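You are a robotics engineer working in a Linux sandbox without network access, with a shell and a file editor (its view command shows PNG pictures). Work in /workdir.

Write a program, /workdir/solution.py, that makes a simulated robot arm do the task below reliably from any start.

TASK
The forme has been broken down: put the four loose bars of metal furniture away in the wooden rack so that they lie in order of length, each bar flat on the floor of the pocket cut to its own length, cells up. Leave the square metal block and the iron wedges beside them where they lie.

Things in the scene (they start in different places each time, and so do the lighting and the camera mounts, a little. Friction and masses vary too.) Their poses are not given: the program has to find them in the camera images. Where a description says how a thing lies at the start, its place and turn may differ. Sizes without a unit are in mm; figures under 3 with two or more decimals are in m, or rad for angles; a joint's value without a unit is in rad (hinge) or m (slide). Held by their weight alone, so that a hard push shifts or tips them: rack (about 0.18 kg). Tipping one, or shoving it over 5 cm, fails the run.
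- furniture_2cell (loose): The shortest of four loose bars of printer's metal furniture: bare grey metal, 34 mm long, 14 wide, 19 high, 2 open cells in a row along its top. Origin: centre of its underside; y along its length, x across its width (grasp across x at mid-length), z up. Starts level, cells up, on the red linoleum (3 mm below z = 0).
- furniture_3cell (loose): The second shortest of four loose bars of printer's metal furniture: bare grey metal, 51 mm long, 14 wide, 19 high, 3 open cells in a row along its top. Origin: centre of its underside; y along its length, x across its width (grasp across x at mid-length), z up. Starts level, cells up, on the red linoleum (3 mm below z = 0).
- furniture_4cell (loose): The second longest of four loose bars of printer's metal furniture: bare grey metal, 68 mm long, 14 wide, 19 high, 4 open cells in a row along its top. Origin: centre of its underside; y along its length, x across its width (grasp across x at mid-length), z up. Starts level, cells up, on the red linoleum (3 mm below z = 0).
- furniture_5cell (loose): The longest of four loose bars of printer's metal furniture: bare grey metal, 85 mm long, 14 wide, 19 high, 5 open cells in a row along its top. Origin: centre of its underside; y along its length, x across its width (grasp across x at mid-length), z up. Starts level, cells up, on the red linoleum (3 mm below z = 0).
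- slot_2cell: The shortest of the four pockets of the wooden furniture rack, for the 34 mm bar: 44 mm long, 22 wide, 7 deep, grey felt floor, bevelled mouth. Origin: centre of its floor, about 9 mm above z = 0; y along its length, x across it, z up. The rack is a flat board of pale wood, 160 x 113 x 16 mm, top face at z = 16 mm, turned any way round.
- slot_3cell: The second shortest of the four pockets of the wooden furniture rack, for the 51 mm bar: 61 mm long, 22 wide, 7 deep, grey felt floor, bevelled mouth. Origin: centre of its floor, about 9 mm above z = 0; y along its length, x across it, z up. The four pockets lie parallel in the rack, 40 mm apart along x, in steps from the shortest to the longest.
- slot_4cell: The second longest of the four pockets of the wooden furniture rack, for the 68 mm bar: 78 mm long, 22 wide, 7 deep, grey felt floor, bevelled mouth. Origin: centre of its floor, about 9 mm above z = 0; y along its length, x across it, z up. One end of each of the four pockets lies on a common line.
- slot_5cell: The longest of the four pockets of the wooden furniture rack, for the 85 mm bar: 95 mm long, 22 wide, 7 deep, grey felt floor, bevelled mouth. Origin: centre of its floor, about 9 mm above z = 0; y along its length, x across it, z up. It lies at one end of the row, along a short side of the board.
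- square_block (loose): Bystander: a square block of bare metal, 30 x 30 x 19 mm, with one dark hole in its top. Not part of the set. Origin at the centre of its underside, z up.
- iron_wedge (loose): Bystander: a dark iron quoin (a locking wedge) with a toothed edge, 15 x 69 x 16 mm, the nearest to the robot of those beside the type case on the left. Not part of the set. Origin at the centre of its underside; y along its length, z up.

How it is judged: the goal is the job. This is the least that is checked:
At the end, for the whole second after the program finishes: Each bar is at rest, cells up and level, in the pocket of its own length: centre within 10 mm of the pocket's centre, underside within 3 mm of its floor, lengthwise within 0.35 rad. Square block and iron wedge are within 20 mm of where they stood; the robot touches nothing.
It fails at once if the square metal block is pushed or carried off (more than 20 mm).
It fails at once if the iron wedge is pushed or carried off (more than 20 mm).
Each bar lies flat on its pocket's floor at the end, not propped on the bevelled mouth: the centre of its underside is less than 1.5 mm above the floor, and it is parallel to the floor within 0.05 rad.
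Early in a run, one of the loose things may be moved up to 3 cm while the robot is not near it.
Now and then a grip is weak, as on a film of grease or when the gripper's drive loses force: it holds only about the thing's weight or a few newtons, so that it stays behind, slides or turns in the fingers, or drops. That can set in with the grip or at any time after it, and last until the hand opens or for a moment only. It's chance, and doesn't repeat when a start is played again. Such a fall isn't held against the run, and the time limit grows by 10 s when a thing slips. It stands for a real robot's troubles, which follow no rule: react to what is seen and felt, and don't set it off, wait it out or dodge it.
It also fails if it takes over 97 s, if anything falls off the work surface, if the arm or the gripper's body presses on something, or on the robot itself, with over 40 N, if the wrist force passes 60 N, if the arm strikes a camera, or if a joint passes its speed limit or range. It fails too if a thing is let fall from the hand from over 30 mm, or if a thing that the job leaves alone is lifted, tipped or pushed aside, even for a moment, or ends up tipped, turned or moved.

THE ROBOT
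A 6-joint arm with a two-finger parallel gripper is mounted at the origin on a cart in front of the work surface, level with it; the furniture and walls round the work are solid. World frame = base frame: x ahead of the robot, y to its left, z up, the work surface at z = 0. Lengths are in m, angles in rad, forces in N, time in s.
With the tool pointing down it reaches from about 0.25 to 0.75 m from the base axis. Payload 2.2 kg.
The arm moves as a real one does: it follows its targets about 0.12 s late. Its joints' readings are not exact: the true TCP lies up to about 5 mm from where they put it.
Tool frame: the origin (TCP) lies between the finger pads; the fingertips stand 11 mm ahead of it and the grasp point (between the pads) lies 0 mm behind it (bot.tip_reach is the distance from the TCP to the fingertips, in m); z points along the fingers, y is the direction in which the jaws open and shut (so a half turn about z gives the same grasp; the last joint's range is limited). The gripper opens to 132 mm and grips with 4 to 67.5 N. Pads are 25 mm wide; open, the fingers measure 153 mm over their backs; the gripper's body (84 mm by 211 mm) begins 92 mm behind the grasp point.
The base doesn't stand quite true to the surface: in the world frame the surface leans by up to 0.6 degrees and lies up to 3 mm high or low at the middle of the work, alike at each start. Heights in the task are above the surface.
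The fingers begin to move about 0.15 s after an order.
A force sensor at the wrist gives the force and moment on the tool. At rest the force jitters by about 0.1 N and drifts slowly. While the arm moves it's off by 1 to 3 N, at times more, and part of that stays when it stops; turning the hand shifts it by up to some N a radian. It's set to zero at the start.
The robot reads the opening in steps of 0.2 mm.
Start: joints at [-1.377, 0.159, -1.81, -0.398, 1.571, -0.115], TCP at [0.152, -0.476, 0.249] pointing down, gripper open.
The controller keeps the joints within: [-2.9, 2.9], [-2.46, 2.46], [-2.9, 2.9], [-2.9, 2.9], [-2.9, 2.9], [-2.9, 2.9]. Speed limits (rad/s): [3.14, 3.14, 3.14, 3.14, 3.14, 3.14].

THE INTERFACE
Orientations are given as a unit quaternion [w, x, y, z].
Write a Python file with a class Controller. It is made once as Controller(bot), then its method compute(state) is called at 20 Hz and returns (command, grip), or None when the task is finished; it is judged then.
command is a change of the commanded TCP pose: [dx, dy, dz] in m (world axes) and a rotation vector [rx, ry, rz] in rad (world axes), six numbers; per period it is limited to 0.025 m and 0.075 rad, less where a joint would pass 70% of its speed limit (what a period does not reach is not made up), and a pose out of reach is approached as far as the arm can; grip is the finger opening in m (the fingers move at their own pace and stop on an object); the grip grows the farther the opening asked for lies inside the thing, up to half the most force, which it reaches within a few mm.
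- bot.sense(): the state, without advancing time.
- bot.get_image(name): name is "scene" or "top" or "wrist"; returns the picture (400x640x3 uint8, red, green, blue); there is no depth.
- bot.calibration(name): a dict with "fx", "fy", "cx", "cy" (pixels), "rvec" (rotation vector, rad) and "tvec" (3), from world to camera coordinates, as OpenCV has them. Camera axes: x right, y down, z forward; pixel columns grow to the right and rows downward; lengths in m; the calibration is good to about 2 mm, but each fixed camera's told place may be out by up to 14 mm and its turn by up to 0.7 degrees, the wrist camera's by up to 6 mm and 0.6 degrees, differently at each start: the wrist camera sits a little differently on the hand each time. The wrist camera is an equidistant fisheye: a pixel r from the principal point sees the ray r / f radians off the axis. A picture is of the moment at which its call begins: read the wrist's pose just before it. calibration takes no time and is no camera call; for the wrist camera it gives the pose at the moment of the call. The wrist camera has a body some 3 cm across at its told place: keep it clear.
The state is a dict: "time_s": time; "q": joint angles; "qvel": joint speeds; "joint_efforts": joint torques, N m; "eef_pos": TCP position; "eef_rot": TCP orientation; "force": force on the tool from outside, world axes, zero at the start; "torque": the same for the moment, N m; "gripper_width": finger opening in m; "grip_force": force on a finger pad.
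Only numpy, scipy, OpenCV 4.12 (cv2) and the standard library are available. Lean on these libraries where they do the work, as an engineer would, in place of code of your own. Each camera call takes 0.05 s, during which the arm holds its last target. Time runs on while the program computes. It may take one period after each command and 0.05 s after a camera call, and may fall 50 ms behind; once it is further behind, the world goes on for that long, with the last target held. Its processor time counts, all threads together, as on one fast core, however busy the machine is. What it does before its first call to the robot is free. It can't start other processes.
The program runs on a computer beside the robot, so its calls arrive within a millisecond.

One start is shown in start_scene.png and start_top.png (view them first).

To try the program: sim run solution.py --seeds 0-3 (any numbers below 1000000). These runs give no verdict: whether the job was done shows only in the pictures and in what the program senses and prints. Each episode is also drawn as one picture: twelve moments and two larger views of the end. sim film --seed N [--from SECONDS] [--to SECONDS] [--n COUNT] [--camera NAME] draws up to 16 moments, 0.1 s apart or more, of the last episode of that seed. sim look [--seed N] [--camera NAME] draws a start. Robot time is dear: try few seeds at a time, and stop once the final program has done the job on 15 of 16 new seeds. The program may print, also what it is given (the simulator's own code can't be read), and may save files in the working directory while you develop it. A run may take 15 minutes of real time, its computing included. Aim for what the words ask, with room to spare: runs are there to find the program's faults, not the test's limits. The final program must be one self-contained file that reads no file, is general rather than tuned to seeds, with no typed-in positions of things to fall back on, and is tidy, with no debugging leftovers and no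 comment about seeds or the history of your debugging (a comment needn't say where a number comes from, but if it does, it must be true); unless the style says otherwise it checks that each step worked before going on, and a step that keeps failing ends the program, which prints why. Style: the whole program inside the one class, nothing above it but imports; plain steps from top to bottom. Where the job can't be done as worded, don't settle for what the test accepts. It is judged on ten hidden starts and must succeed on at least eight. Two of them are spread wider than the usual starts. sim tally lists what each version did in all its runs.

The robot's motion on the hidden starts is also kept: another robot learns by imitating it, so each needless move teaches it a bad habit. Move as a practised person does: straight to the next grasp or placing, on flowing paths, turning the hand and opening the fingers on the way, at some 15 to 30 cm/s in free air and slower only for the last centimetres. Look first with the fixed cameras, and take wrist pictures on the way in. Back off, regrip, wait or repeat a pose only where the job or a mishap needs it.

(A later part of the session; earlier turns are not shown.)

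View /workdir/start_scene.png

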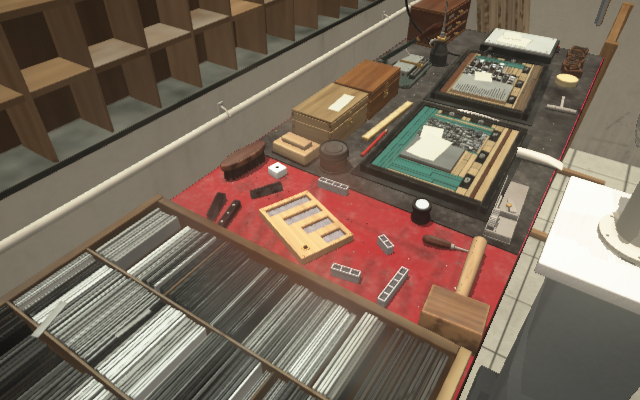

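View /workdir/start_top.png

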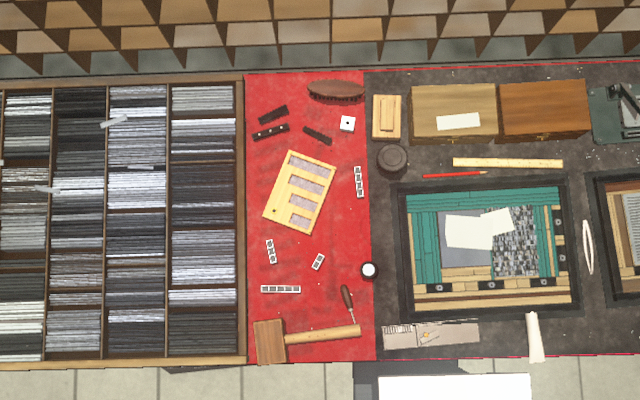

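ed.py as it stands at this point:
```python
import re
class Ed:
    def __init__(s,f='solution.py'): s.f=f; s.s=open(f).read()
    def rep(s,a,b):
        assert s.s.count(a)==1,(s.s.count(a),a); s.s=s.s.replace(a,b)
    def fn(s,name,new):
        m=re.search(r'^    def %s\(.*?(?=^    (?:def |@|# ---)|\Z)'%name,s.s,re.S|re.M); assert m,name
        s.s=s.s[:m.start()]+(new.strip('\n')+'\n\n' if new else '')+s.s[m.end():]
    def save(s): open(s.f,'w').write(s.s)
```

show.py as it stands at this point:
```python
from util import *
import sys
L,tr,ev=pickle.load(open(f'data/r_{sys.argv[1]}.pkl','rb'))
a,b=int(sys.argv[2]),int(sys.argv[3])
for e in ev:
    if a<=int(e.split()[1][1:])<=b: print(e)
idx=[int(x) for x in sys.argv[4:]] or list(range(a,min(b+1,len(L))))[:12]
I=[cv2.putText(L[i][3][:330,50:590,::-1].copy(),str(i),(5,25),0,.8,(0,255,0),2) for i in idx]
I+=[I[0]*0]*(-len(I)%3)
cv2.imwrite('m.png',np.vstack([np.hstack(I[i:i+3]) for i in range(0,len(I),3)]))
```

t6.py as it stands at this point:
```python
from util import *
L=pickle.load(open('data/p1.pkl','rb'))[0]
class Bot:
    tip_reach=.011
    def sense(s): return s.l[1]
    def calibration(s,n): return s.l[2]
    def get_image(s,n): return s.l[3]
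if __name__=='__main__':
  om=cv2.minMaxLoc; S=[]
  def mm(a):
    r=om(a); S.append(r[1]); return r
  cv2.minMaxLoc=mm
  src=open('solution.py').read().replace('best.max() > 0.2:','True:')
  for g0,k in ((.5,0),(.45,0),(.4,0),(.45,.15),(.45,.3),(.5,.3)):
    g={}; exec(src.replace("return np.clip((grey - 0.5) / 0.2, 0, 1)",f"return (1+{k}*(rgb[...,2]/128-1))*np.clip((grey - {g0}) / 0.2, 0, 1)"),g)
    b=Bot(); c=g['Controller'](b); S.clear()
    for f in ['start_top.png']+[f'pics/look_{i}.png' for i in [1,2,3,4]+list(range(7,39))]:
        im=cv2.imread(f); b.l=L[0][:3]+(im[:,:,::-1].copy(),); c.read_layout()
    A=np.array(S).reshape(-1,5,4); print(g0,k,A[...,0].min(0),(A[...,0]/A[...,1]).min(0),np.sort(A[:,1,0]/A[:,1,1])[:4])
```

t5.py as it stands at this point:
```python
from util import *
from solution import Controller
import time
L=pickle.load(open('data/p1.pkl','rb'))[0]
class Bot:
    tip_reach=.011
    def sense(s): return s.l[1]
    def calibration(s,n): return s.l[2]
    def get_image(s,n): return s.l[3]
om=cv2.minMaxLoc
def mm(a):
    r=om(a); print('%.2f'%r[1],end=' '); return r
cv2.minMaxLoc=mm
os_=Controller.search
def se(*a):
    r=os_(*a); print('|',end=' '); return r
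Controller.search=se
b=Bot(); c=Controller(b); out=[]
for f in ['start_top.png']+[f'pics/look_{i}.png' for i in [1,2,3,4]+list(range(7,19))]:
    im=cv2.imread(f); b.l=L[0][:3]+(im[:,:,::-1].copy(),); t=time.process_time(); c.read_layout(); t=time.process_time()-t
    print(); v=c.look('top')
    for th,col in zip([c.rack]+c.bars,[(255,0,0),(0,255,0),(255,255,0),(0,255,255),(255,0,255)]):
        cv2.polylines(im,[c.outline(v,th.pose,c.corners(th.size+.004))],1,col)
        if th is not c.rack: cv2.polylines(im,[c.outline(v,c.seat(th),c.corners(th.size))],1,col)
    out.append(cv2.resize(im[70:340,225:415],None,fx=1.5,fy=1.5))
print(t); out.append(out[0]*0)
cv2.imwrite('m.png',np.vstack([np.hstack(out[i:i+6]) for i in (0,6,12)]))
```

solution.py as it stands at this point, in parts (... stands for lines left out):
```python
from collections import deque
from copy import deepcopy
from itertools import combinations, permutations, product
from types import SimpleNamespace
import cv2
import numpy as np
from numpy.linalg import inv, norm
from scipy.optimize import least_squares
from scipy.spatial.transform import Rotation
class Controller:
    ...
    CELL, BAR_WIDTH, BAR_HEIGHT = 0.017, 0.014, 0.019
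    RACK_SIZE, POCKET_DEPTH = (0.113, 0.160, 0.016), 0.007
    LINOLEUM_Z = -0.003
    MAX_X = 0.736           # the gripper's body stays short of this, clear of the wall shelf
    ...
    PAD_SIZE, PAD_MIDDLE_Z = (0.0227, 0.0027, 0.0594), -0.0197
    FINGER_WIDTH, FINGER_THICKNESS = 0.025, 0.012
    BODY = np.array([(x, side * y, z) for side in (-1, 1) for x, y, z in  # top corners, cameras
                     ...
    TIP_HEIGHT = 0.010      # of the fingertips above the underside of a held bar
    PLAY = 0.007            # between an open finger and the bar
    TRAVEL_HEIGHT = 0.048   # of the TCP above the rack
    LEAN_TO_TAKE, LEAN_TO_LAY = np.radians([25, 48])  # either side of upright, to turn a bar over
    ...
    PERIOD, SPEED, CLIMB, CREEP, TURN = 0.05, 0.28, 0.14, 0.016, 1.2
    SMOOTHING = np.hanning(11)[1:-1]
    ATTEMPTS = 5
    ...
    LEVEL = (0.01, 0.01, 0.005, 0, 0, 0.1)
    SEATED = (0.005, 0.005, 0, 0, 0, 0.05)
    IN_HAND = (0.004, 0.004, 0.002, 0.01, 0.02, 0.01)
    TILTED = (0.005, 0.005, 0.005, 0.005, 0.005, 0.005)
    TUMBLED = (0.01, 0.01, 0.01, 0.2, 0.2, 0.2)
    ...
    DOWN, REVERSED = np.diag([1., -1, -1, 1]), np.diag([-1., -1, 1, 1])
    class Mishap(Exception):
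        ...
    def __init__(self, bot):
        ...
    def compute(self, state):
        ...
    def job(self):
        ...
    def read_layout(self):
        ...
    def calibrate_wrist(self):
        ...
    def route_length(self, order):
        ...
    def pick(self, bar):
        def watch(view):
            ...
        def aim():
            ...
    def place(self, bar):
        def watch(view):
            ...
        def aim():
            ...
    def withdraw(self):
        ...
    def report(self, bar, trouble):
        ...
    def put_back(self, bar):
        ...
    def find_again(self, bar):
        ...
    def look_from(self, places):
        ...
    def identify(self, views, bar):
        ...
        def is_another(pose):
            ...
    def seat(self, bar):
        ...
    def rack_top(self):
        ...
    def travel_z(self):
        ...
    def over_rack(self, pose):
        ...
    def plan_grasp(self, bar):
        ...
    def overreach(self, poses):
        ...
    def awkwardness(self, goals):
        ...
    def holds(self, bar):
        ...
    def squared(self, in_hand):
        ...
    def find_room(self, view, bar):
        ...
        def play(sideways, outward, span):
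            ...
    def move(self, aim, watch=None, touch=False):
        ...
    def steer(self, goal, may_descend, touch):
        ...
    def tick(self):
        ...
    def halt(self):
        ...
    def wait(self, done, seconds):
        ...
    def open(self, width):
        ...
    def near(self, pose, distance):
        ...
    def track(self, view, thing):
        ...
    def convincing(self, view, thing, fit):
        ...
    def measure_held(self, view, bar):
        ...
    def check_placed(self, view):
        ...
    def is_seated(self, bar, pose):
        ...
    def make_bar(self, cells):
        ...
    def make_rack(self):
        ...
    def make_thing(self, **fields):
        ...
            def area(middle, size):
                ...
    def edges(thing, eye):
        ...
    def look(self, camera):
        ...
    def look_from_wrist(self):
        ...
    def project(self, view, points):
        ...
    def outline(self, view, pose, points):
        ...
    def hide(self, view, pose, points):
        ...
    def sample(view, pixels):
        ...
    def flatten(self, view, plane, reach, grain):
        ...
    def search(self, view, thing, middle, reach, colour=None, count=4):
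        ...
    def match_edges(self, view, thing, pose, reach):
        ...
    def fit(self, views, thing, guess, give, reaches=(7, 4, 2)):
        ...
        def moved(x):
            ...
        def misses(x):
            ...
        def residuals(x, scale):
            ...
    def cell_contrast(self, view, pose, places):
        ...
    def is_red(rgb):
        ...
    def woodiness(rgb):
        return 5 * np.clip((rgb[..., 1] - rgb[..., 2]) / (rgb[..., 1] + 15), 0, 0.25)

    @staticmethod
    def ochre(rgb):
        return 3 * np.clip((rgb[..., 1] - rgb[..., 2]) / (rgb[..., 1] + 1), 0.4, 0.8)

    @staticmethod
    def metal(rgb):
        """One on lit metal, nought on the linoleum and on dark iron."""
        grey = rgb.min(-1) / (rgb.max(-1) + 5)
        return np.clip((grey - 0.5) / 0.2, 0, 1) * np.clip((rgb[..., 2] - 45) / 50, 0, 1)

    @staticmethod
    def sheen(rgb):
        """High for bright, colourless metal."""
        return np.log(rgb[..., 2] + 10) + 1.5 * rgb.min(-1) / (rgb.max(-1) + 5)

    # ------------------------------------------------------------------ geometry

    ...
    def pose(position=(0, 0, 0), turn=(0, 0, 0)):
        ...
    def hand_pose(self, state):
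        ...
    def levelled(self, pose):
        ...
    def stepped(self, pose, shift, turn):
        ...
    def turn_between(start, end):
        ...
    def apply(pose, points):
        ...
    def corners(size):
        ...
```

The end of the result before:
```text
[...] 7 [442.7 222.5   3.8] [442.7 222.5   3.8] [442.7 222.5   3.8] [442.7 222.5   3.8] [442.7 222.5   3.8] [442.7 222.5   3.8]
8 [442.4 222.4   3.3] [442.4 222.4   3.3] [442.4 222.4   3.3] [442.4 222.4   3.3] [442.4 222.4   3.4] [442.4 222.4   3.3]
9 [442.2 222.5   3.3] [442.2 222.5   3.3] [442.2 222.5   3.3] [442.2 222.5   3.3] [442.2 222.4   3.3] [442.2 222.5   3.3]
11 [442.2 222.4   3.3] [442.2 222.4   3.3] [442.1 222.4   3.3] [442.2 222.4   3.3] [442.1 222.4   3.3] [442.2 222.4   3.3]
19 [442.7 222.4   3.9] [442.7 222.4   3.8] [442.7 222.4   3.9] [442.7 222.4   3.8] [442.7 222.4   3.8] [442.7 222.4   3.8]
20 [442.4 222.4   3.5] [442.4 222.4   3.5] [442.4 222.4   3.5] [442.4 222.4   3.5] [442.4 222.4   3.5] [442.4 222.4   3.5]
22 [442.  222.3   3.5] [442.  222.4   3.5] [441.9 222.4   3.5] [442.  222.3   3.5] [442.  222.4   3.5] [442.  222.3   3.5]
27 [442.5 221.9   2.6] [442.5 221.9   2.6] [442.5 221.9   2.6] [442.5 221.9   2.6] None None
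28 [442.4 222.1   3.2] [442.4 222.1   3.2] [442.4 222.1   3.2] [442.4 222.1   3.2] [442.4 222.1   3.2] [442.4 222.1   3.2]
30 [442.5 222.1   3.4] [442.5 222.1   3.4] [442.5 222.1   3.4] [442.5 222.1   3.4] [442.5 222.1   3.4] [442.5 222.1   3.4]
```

```bash
cd /workdir; python3 - <<'E'
from ed import Ed
e=Ed()
e.fn("metal",'''
    def metal(rgb):
        """Positive on lit metal, nought on dark iron, negative on the linoleum."""
        grey = np.clip((rgb.min(-1) / (rgb.max(-1) + 5) - 0.5) / 0.2, 0, 1)
        red = np.clip((rgb[..., 0] - rgb[..., 1] - 30) / 50, 0, 1)
        return grey * np.interp(rgb[..., 2], (45, 95, 255), (0, 0.9, 1.4)).astype(np.float32) - red
''')
e.save()
s=open('t6.py').read().replace("((.5,0),(.45,0),(.4,0),(.45,.15),(.45,.3),(.5,.3))","((0,0),)").replace("np.sort(A[:,1,0]/A[:,1,1])[:4]","np.sort(A[:,:,0]/A[:,:,1],0)[:4],np.argmin(A[:,:,0]/A[:,:,1],0)")
open('t6.py','w').write(s)
s=open('t5.py').read().replace("['start_top.png']+","").replace("[1,2,3,4]+list(range(7,19))","range(19,39)").replace("out[i:i+6]) for i in (0,6,12)","out[i:i+7]) for i in (0,7,14)").replace("fx=1.5,fy=1.5","fx=1.4,fy=1.4")
open('t5.py','w').write(s)
E
OMP_NUM_THREADS=1 python3 t6.py; python3 t5.py >/dev/null; cat solution.py dev_tail.py > dev.py; sim run dev.py --seeds 0-1
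```

View /workdir/m.png

```text
0 0 [1.1419 1.4529 1.4382 1.4517 1.4583] [1.3528 1.1408 1.2677 1.3608 1.0273] [[1.3528 1.1408 1.2677 1.3608 1.0273]
 [1.3565 1.2429 1.2751 1.3686 1.2582]
 [1.3671 1.2547 1.294  1.3812 1.3388]
 [1.3697 1.2881 1.3099 1.3947 1.3762]] [35  8 27 12  2]
seed 0: ran (25.07 s, 0.12 s of it while the program computed)
  peaks (forces smoothed over 0.04 s; joint_speed as a share of its limit): {'wrist_N': 8.29, 'joint_speed': 0.44}
  printed:
    All four bars lie in their pockets.
    data/r_ad9c6.pkl
    0.00 #1   fit pads  [-2.7  3.2 -3.7] [-0.1 -0.1  0.3] vis 1.00 out 0.99 rec nan ends 0.99
    4.77 #5 PICKED 5-cell bar [659.  213.6  15.5] in hand [-0.4  0.  13.9] open 28 [  0.  -14.3  -0. ] bar-rack z -2.9
    7.07 #9 RELEASE [ 0.1  1.1 -0.5] [-1.1 -2.1  3.2]
    10.27 #15 PICKED 3-cell bar [340.2 368.9  15.3] in hand [ 0.8  0.  13.3] open 28 [ 0.  0. -0.] bar-rack z -0.9
    12.62 #19 RELEASE [ 0.2  1.4 -1.8] [-0.5 -1.1  2.4]
    15.52 #23 PICKED 2-cell bar [441.3 335.2  15.1] in hand [-0.2  0.  12.7] open 28 [ 0.  0. -0.] bar-rack z -1.9
    18.07 #26 RELEASE [ 0.3  0.8 -2.3] [-1.8 -2.   5.9]
    20.27 #30 PICKED 4-cell bar [609.8 284.1  13.6] in hand [ 0.2  0.  12.9] open 28 [ 0.  0. -0.] bar-rack z -3.0
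    22.42 #34 RELEASE [ 0.4  1.1 -1.9] [-2.2 -2.1  5.9]
    seated [0.  1.1] [-1.3  1.9] [-1.3  1.3] [-1.6  0.4]
seed 1: ran (33.37 s, 1.88 s of it while the program computed)
  peaks (forces smoothed over 0.04 s; joint_speed as a share of its limit): {'wrist_N': 12.57, 'joint_speed': 0.53}
  printed:
    16.0 s, 5-cell bar: the wrist camera does not show the target.
    18.1 s, 5-cell bar: the hand met something.
    22.7 s, 5-cell bar: the wrist camera does not show the target.
    24.7 s, 5-cell bar: the hand met something.
    29.3 s, 5-cell bar: the wrist camera does not show the target.
    Giving up: the 5-cell bar went wrong 5 times.
    data/r_7ea99.pkl
    0.00 #1   fit pads  [-1.8 -2.4 -3.1] [-0.1 -0.1  0. ] vis 1.00 out 0.98 rec nan ends 0.96
    4.77 #5 PICKED 2-cell bar [662.9 199.6  13.2] in hand [ 1.   0.  14.6] open 28 [-0.  -8.6 -0. ] bar-rack z -5.7
    6.97 #8 RELEASE [ 0.1  0.7 -3.8] [-1.3  0.9  4.6]
    9.57 #13 PICKED 4-cell bar [535.3 387.6  12.4] in hand [ 0.6  0.  11.5] open 28 [ 0.  0. -0.] bar-rack z -2.3
    11.87 #17 RELEASE [ 0.   0.6 -1.8] [-1.8  1.1  4.2]
    14.23 #21 PICKED 5-cell bar [363.3 323.5  15.9] in hand [ 0.   0.  12.6] open 28 [ 0.  0. -0.] bar-rack z 0.3
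    17.36 #26 RELEASE [-88.5 -64.7 -10.3] [-1.9 -2.  10.8]
    20.88 #29 PICKED 5-cell bar [365.8 323.3  15.7] in hand [ 0.1  0.  13. ] open 28 [ 0.  0. -0.] bar-rack z -0.3
    24.02 #34 RELEASE [-89.3 -62.3 -10.8] [-1.9 -0.7 10.9]
    27.57 #37 PICKED 5-cell bar [368.2 323.5  15.7] in hand [ 0.2  0.  12.8] open 28 [ 0.  0. -0.] bar-rack z -0.1
    30.68 #42 RELEASE [-89.9 -60.6 -11.2] [-0.7  0.8  1.4]
    seated None [-1.5  1.5] None [-1.6  0.6]
seed 0 drawn, picture: /workdir/pics/film_8_0.png
seed 1 drawn, picture: /workdir/pics/film_8_1.png
2 run
```

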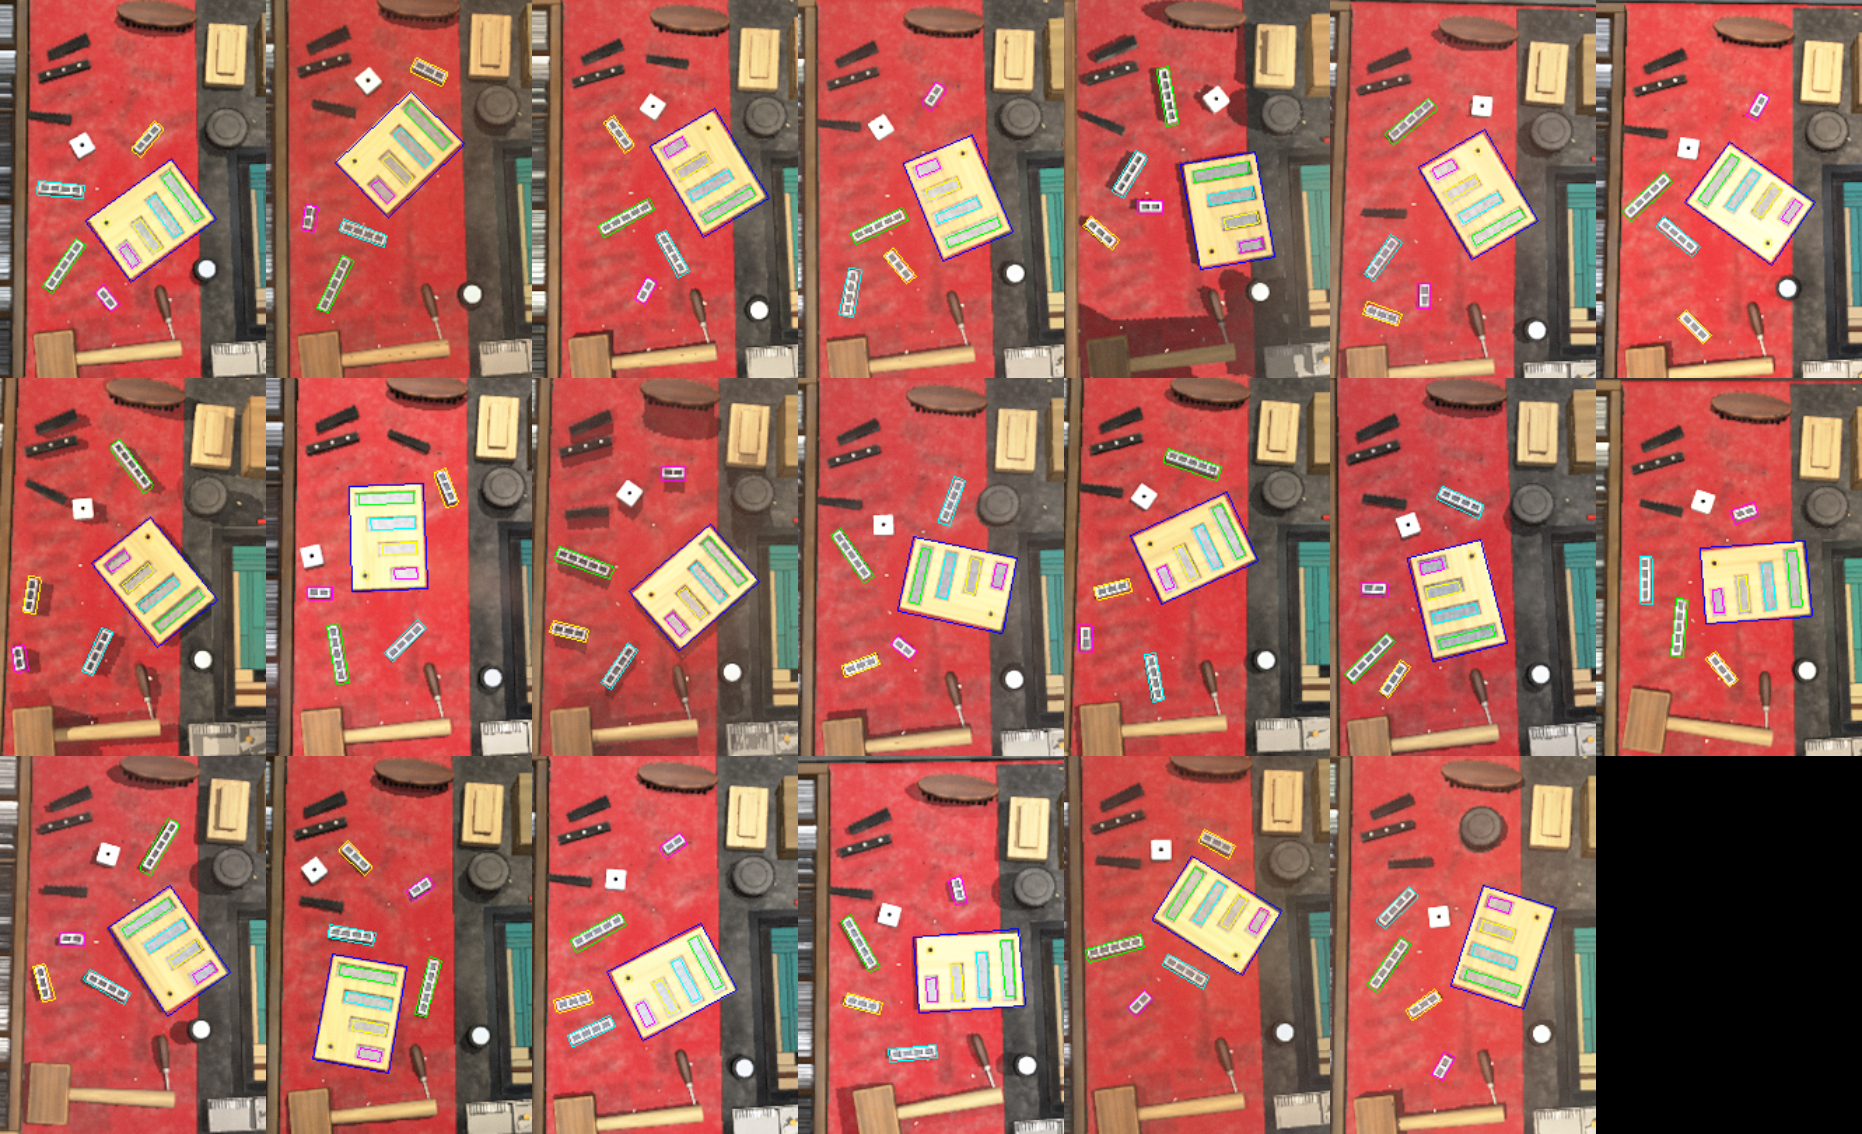

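```bash
cd /workdir; python3 show.py 7ea99 2 26 3 4 5 9 18 23 24 26 28 | cut -c1-130; cat > t10.py <<'E'
from t6 import *
from solution import Controller
b=Bot(); c=Controller(b); im=cv2.imread('pics/look_2.png'); b.l=L[0][:3]+(im[:,:,::-1].copy(),)
o=c.search
def s(*a): r=o(*a); print(a[1].name,[g[:2,3] for g in r]); return r
c.search=s; c.read_layout()
E
python3 t10.py
```

View /workdir/m.png

```text
3.07 #2   fit rack  [445.8 227.4   9.6] [-107.8    0.     0. ] vis 0.69 out 0.06 rec 0.04 ends 0.06
3.07 #2   search rack 4
3.07 #2   fit rack  [458.  199.7   4.5] [-108.7    0.     0. ] vis 0.63 out 1.00 rec 0.87 ends 0.00
3.07 #2   fit 2-cell bar  [664.8 204.2   0.4] [47.6  0.   0. ] vis 1.00 out 1.00 rec 1.00 ends 1.00
3.42 #3   fit rack  [458.6 199.6   5.1] [-108.9    0.     0. ] vis 0.20 out 1.00 rec 0.91 ends 0.00
3.42 #3   fit 2-cell bar  [664.8 203.3   2.8] [47.3  0.   0. ] vis 1.00 out 1.00 rec 1.00 ends 1.00
3.72 #4   fit rack  [458.9 199.8   4.4] [-108.8    0.     0. ] vis 0.02 out 1.00 rec 0.00 ends 0.00
3.72 #4   fit 2-cell bar  [664.5 202.8  -0.3] [47.2  0.   0. ] vis 1.00 out 1.00 rec 1.00 ends 1.00
4.02 #5   fit rack  [458.  199.7   4.5] [-108.7    0.     0. ] vis 0.00 out 0.00 rec 0.00 ends 0.00
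4.02 #5   fit 2-cell bar  [664.4 202.6  -1.1] [47.2  0.   0. ] vis 1.00 out 0.92 rec 1.00 ends 0.90
4.77 #5 PICKED 2-cell bar [662.9 199.6  13.2] in hand [ 1.   0.  14.6] open 28 [-0.  -8.6 -0. ] bar-rack z -5.7
4.77 #6   fit 2-cell bar hand [ 1.4 -0.2 14.2] [  0.   -8.8 180. ] vis 0.71 out 1.00 rec 0.97 ends 1.00
4.77 #6   fit rack  [458.  199.7   4.5] [-108.7    0.     0. ] vis 0.00 out 0.00 rec 0.00 ends 0.00
5.67 #7   fit 2-cell bar hand [ 1.6 -0.2 14.1] [  0.1  -8.6 180. ] vis 0.70 out 1.00 rec 1.00 ends 1.00
5.67 #7   fit rack  [457.7 199.5   3.4] [-108.8    0.     0. ] vis 0.37 out 1.00 rec 0.90 ends 0.00
5.87 #8   fit 2-cell bar hand [ 1.6 -0.2 14.2] [   0.1   -8.7 -180. ] vis 0.70 out 1.00 rec 1.00 ends 1.00
5.87 #8   fit rack  [457.4 199.3   3.2] [-108.7    0.     0. ] vis 0.53 out 0.98 rec 0.95 ends 0.00
6.97 #8 RELEASE [ 0.1  0.7 -3.8] [-1.3  0.9  4.6]
7.22 #9   fit rack  [456.9 199.5   3.3] [-108.6    0.     0. ] vis 0.57 out 1.00 rec 0.92 ends 0.00
7.22 #9   fit 2-cell bar seated [-1.6  1.6  0. ] [-4.  0.  0.] vis 1.00 out 0.30 rec 0.55 ends 0.35
7.22 #10   fit rack  [455.8 199.7   3.1] [-108.6    0.     0. ] vis 0.57 out 1.00 rec 0.95 ends 0.00
7.22 #10   fit 4-cell bar  [535.4 390.6   1. ] [27.7  0.   0. ] vis 0.58 out 1.00 rec 0.67 ends 0.88
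8.22 #11   fit rack  [456.  199.3   3.2] [-108.1    0.     0. ] vis 0.03 out 1.00 rec 0.00 ends 0.00
8.22 #11   fit 4-cell bar  [535.4 388.9   1.8] [27.4  0.   0. ] vis 1.00 out 1.00 rec 1.00 ends 1.00
8.52 #12   fit rack  [456.  200.5   3. ] [-108.4    0.     0. ] vis 0.03 out 1.00 rec 0.00 ends 0.00
8.52 #12   fit 4-cell bar  [534.8 388.5  -1.2] [27.6  0.   0. ] vis 0.81 out 1.00 rec 0.91 ends 0.81
8.82 #13   fit rack  [455.8 199.7   3.1] [-108.6    0.     0. ] vis 0.00 out 0.00 rec 0.00 ends 0.00
8.82 #13   fit 4-cell bar  [535.6 388.2   0.8] [27.5  0.   0. ] vis 1.00 out 1.00 rec 0.83 ends 0.88
9.57 #13 PICKED 4-cell bar [535.3 387.6  12.4] in hand [ 0.6  0.  11.5] open 28 [ 0.  0. -0.] bar-rack z -2.3
10.22 #14   fit 4-cell bar hand [ 0.6 -0.1 11.5] [   0.1   -0.6 -180. ] vis 0.68 out 1.00 rec 0.80 ends 0.57
10.22 #14   fit rack  [455.8 200.2   3. ] [-108.2    0.     0. ] vis 0.02 out 1.00 rec 0.00 ends 0.00
10.62 #15   fit 4-cell bar hand [ 0.7 -0.1 10.8] [   0.    -0.7 -180. ] vis 0.68 out 1.00 rec 0.79 ends 0.71
10.62 #15   fit rack  [455.7 200.3   4. ] [-108.5    0.     0. ] vis 0.24 out 0.80 rec 0.64 ends 0.00
10.87 #16   fit 4-cell bar hand [ 0.7 -0.1 11.1] [  -0.    -0.7 -180. ] vis 0.68 out 0.95 rec 0.82 ends 0.71
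10.87 #16   fit rack  [455.  199.8   3.4] [-108.5    0.     0. ] vis 0.50 out 0.77 rec 0.59 ends 0.00
11.32 #17   fit 4-cell bar hand [ 1.1 -0.1 10.4] [  0.1  -0.3 179.9] vis 0.68 out 0.41 rec 0.79 ends 0.57
11.32 #17   fit rack  [455.  199.6   3.3] [-108.4    0.     0. ] vis 0.65 out 0.76 rec 0.79 ends 0.00
11.87 #17 RELEASE [ 0.   0.6 -1.8] [-1.8  1.1  4.2]
12.12 #18   fit rack  [454.8 199.5   3. ] [-108.5    0.     0. ] vis 0.70 out 0.82 rec 0.82 ends 0.00
12.12 #18   fit 4-cell bar seated [-1.5  1.5  0. ] [0.2 0.  0. ] vis 0.96 out 0.13 rec 0.75 ends 0.27
12.12 #18   fit 2-cell bar seated [-1.6  0.6  0. ] [0.2 0.  0. ] vis 1.00 out 0.47 rec 0.60 ends 0.45
12.12 #19   fit rack  [454.9 199.5   3. ] [-108.4    0.     0. ] vis 0.71 out 0.75 rec 0.81 ends 0.00
12.12 #19   search rack 4
12.12 #19   fit rack  [454.9 199.5   3. ] [-108.4    0.     0. ] vis 0.70 out 0.75 rec 0.81 ends 0.00
12.12 #19   fit rack  [492.8 186.9   2.9] [-108.5    0.     0. ] vis 0.68 out 0.39 rec 0.54 ends 0.00
12.12 #19   fit rack  [416.9 211.9   1.2] [-108.4    0.     0. ] vis 0.71 out 0.40 rec 0.62 ends 0.00
12.12 #19   fit rack  [502.7 215.6   1.9] [-109.2    0.     0. ] vis 0.88 out 0.00 rec 0.28 ends 0.00
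12.12 #19   fit 5-cell bar  [362.3 324.1   2.3] [89.2  0.   0. ] vis 1.00 out 1.00 rec 0.63 ends 0.81
13.02 #20   fit rack  [455.  199.7   3.4] [-108.6    0.     0. ] vis 0.46 out 0.53 rec 0.65 ends 0.00
13.02 #20   search rack 4
13.02 #20   fit rack  [461.1 216.7  -4.1] [56.4  0.   0. ] vis 0.49 out 0.15 rec 0.12 ends 0.00
13.02 #20   fit rack  [493.8 202.9   3. ] [44.5  0.   0. ] vis 0.38 out 0.08 rec 0.15 ends 0.00
13.02 #20   fit rack  [438.  223.7   7.1] [-18.5   0.    0. ] vis 0.45 out 0.23 rec 0.25 ends 0.00
13.02 #20   fit rack  [492.2 243.    5.7] [161.9   0.    0. ] vis 0.71 out 0.15 rec 0.08 ends 0.00
13.02 #20   fit 5-cell bar  [362.6 323.7   1.9] [89.1  0.   0. ] vis 0.99 out 1.00 rec 0.99 ends 0.97
13.48 #21   fit rack  [455.3 201.    2.8] [-107.7    0.     0. ] vis 0.03 out 1.00 rec 0.00 ends 0.00
13.48 #21   fit 5-cell bar  [363.1 323.6   3.2] [89.1  0.   0. ] vis 1.00 out 1.00 rec 0.93 ends 1.00
14.23 #21 PICKED 5-cell bar [363.3 323.5  15.9] in hand [ 0.   0.  12.6] open 28 [ 0.  0. -0.] bar-rack z 0.3
14.23 #22   fit 5-cell bar hand [-0.1 -0.1 13.2] [   0.    -0.4 -180. ] vis 0.67 out 1.00 rec 0.72 ends 0.60
14.23 #22   fit rack  [454.8 199.5   3. ] [-108.5    0.     0. ] vis 0.00 out 0.00 rec 0.00 ends 0.00
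15.08 #23   fit 5-cell bar hand [-0.1 -0.1 13.2] [   0.    -0.2 -180. ] vis 0.66 out 1.00 rec 0.84 ends 1.00
15.08 #23   fit rack  [454.9 199.5   3.7] [-108.5    0.     0. ] vis 0.54 out 0.45 rec 0.52 ends 0.00
15.08 #23   search rack 4
15.08 #23   fit rack  [454.9 199.6   3.6] [71.4  0.   0. ] vis 0.42 out 0.40 rec 0.43 ends 0.00
15.08 #23   fit rack  [412.4 224.7   4. ] [-17.4   0.    0. ] vis 0.38 out 0.18 rec 0.16 ends 0.00
15.08 #23   fit rack  [514.2 263.    0.8] [-137.5    0.     0. ] vis 0.97 out 0.04 rec 0.00 ends 0.03
15.08 #23   fit rack  [497.  227.1   3. ] [99.  0.  0.] vis 0.78 out 0.07 rec 0.09 ends 0.09
15.39 #24   fit 5-cell bar hand [-0.1 -0.1 13.4] [  0.1  -0.3 179.9] vis 0.66 out 0.49 rec 0.78 ends 0.61
15.39 #24   fit rack  [454.7 199.5   3.7] [-108.4    0.     0. ] vis 0.67 out 0.56 rec 0.64 ends 0.00
15.39 #24   search rack 4
15.39 #24   fit rack  [454.7 199.6   3.7] [-108.4    0.     0. ] vis 0.67 out 0.58 rec 0.62 ends 0.00
15.39 #24   fit rack  [493.  186.7   2.9] [-108.3    0.     0. ] vis 0.77 out 0.18 rec 0.36 ends 0.00
15.39 #24   fit rack  [416.8 212.2   3.8] [-108.4    0.     0. ] vis 0.69 out 0.19 rec 0.46 ends 0.00
15.39 #24   fit rack  [501.5 212.1   2.5] [-106.7    0.     0. ] vis 0.94 out 0.00 rec 0.32 ends 0.02
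15.70 #25   fit 5-cell bar hand [ 0.4 -0.1 12.1] [ -0.1   0.1 180. ] vis 0.66 out 0.31 rec 0.78 ends 0.43
15.70 #25   fit rack  [455.  199.6   3.7] [-108.2    0.     0. ] vis 0.76 out 0.46 rec 0.75 ends 0.05
15.70 #25   search rack 4
15.70 #25   fit rack  [454.9 199.6   3.7] [-108.2    0.     0. ] vis 0.76 out 0.46 rec 0.75 ends 0.05
15.70 #25   fit rack  [493.3 186.6   2.3] [-108.2    0.     0. ] vis 0.88 out 0.15 rec 0.43 ends 0.00
15.70 #25   fit rack  [416.9 212.3   5.3] [-108.3    0.     0. ] vis 0.77 out 0.21 rec 0.53 ends 0.08
15.70 #25   fit rack  [502.6 215.4   2.5] [-107.6    0.     0. ] vis 0.94 out 0.01 rec 0.30 ends 0.00
16.00 #26   fit 5-cell bar hand [ 0.4 -0.1 12. ] [  -0.1    0.1 -180. ] vis 0.66 out 0.24 rec 0.78 ends 0.39
16.00 #26   fit rack  [455.  199.6   3.6] [-108.2    0.     0. ] vis 0.77 out 0.45 rec 0.73 ends 0.00
16.00 #26   search rack 4
16.00 #26   fit rack  [455.  199.6   3.7] [-108.2    0.     0. ] vis 0.77 out 0.43 rec 0.73 ends 0.00
16.00 #26   fit rack  [493.1 186.6   2.7] [-108.3    0.     0. ] vis 0.88 out 0.11 rec 0.43 ends 0.00
16.00 #26   fit rack  [416.9 212.1   4.3] [-108.3    0.     0. ] vis 0.77 out 0.22 rec 0.51 ends 0.00
16.00 #26   fit rack  [502.9 216.4   3.2] [-107.6    0.     0. ] vis 0.95 out 0.03 rec 0.29 ends 0.03
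17.36 #26 RELEASE [-88.5 -64.7 -10.3] [-1.9 -2.  10.8]
rack [array([0.491 , 0.2265]), array([0.455 , 0.2345]), array([0.531 , 0.2145]), array([0.299 , 0.3905])]
5-cell bar [array([0.397 , 0.3485]), array([0.575 , 0.4205]), array([0.561 , 0.4125]), array([0.343 , 0.3145])]
4-cell bar [array([0.569 , 0.4165]), array([0.339 , 0.3225]), array([0.333 , 0.3365]), array([0.713 , 0.2445])]
3-cell bar [array([0.335 , 0.3285]), array([0.697 , 0.2265]), array([0.707 , 0.2385]), array([0.343 , 0.3145])]
2-cell bar [array([0.701 , 0.2325]), array([0.619 , 0.3145]), array([0.619 , 0.3305]), array([0.309 , 0.2365])]
```

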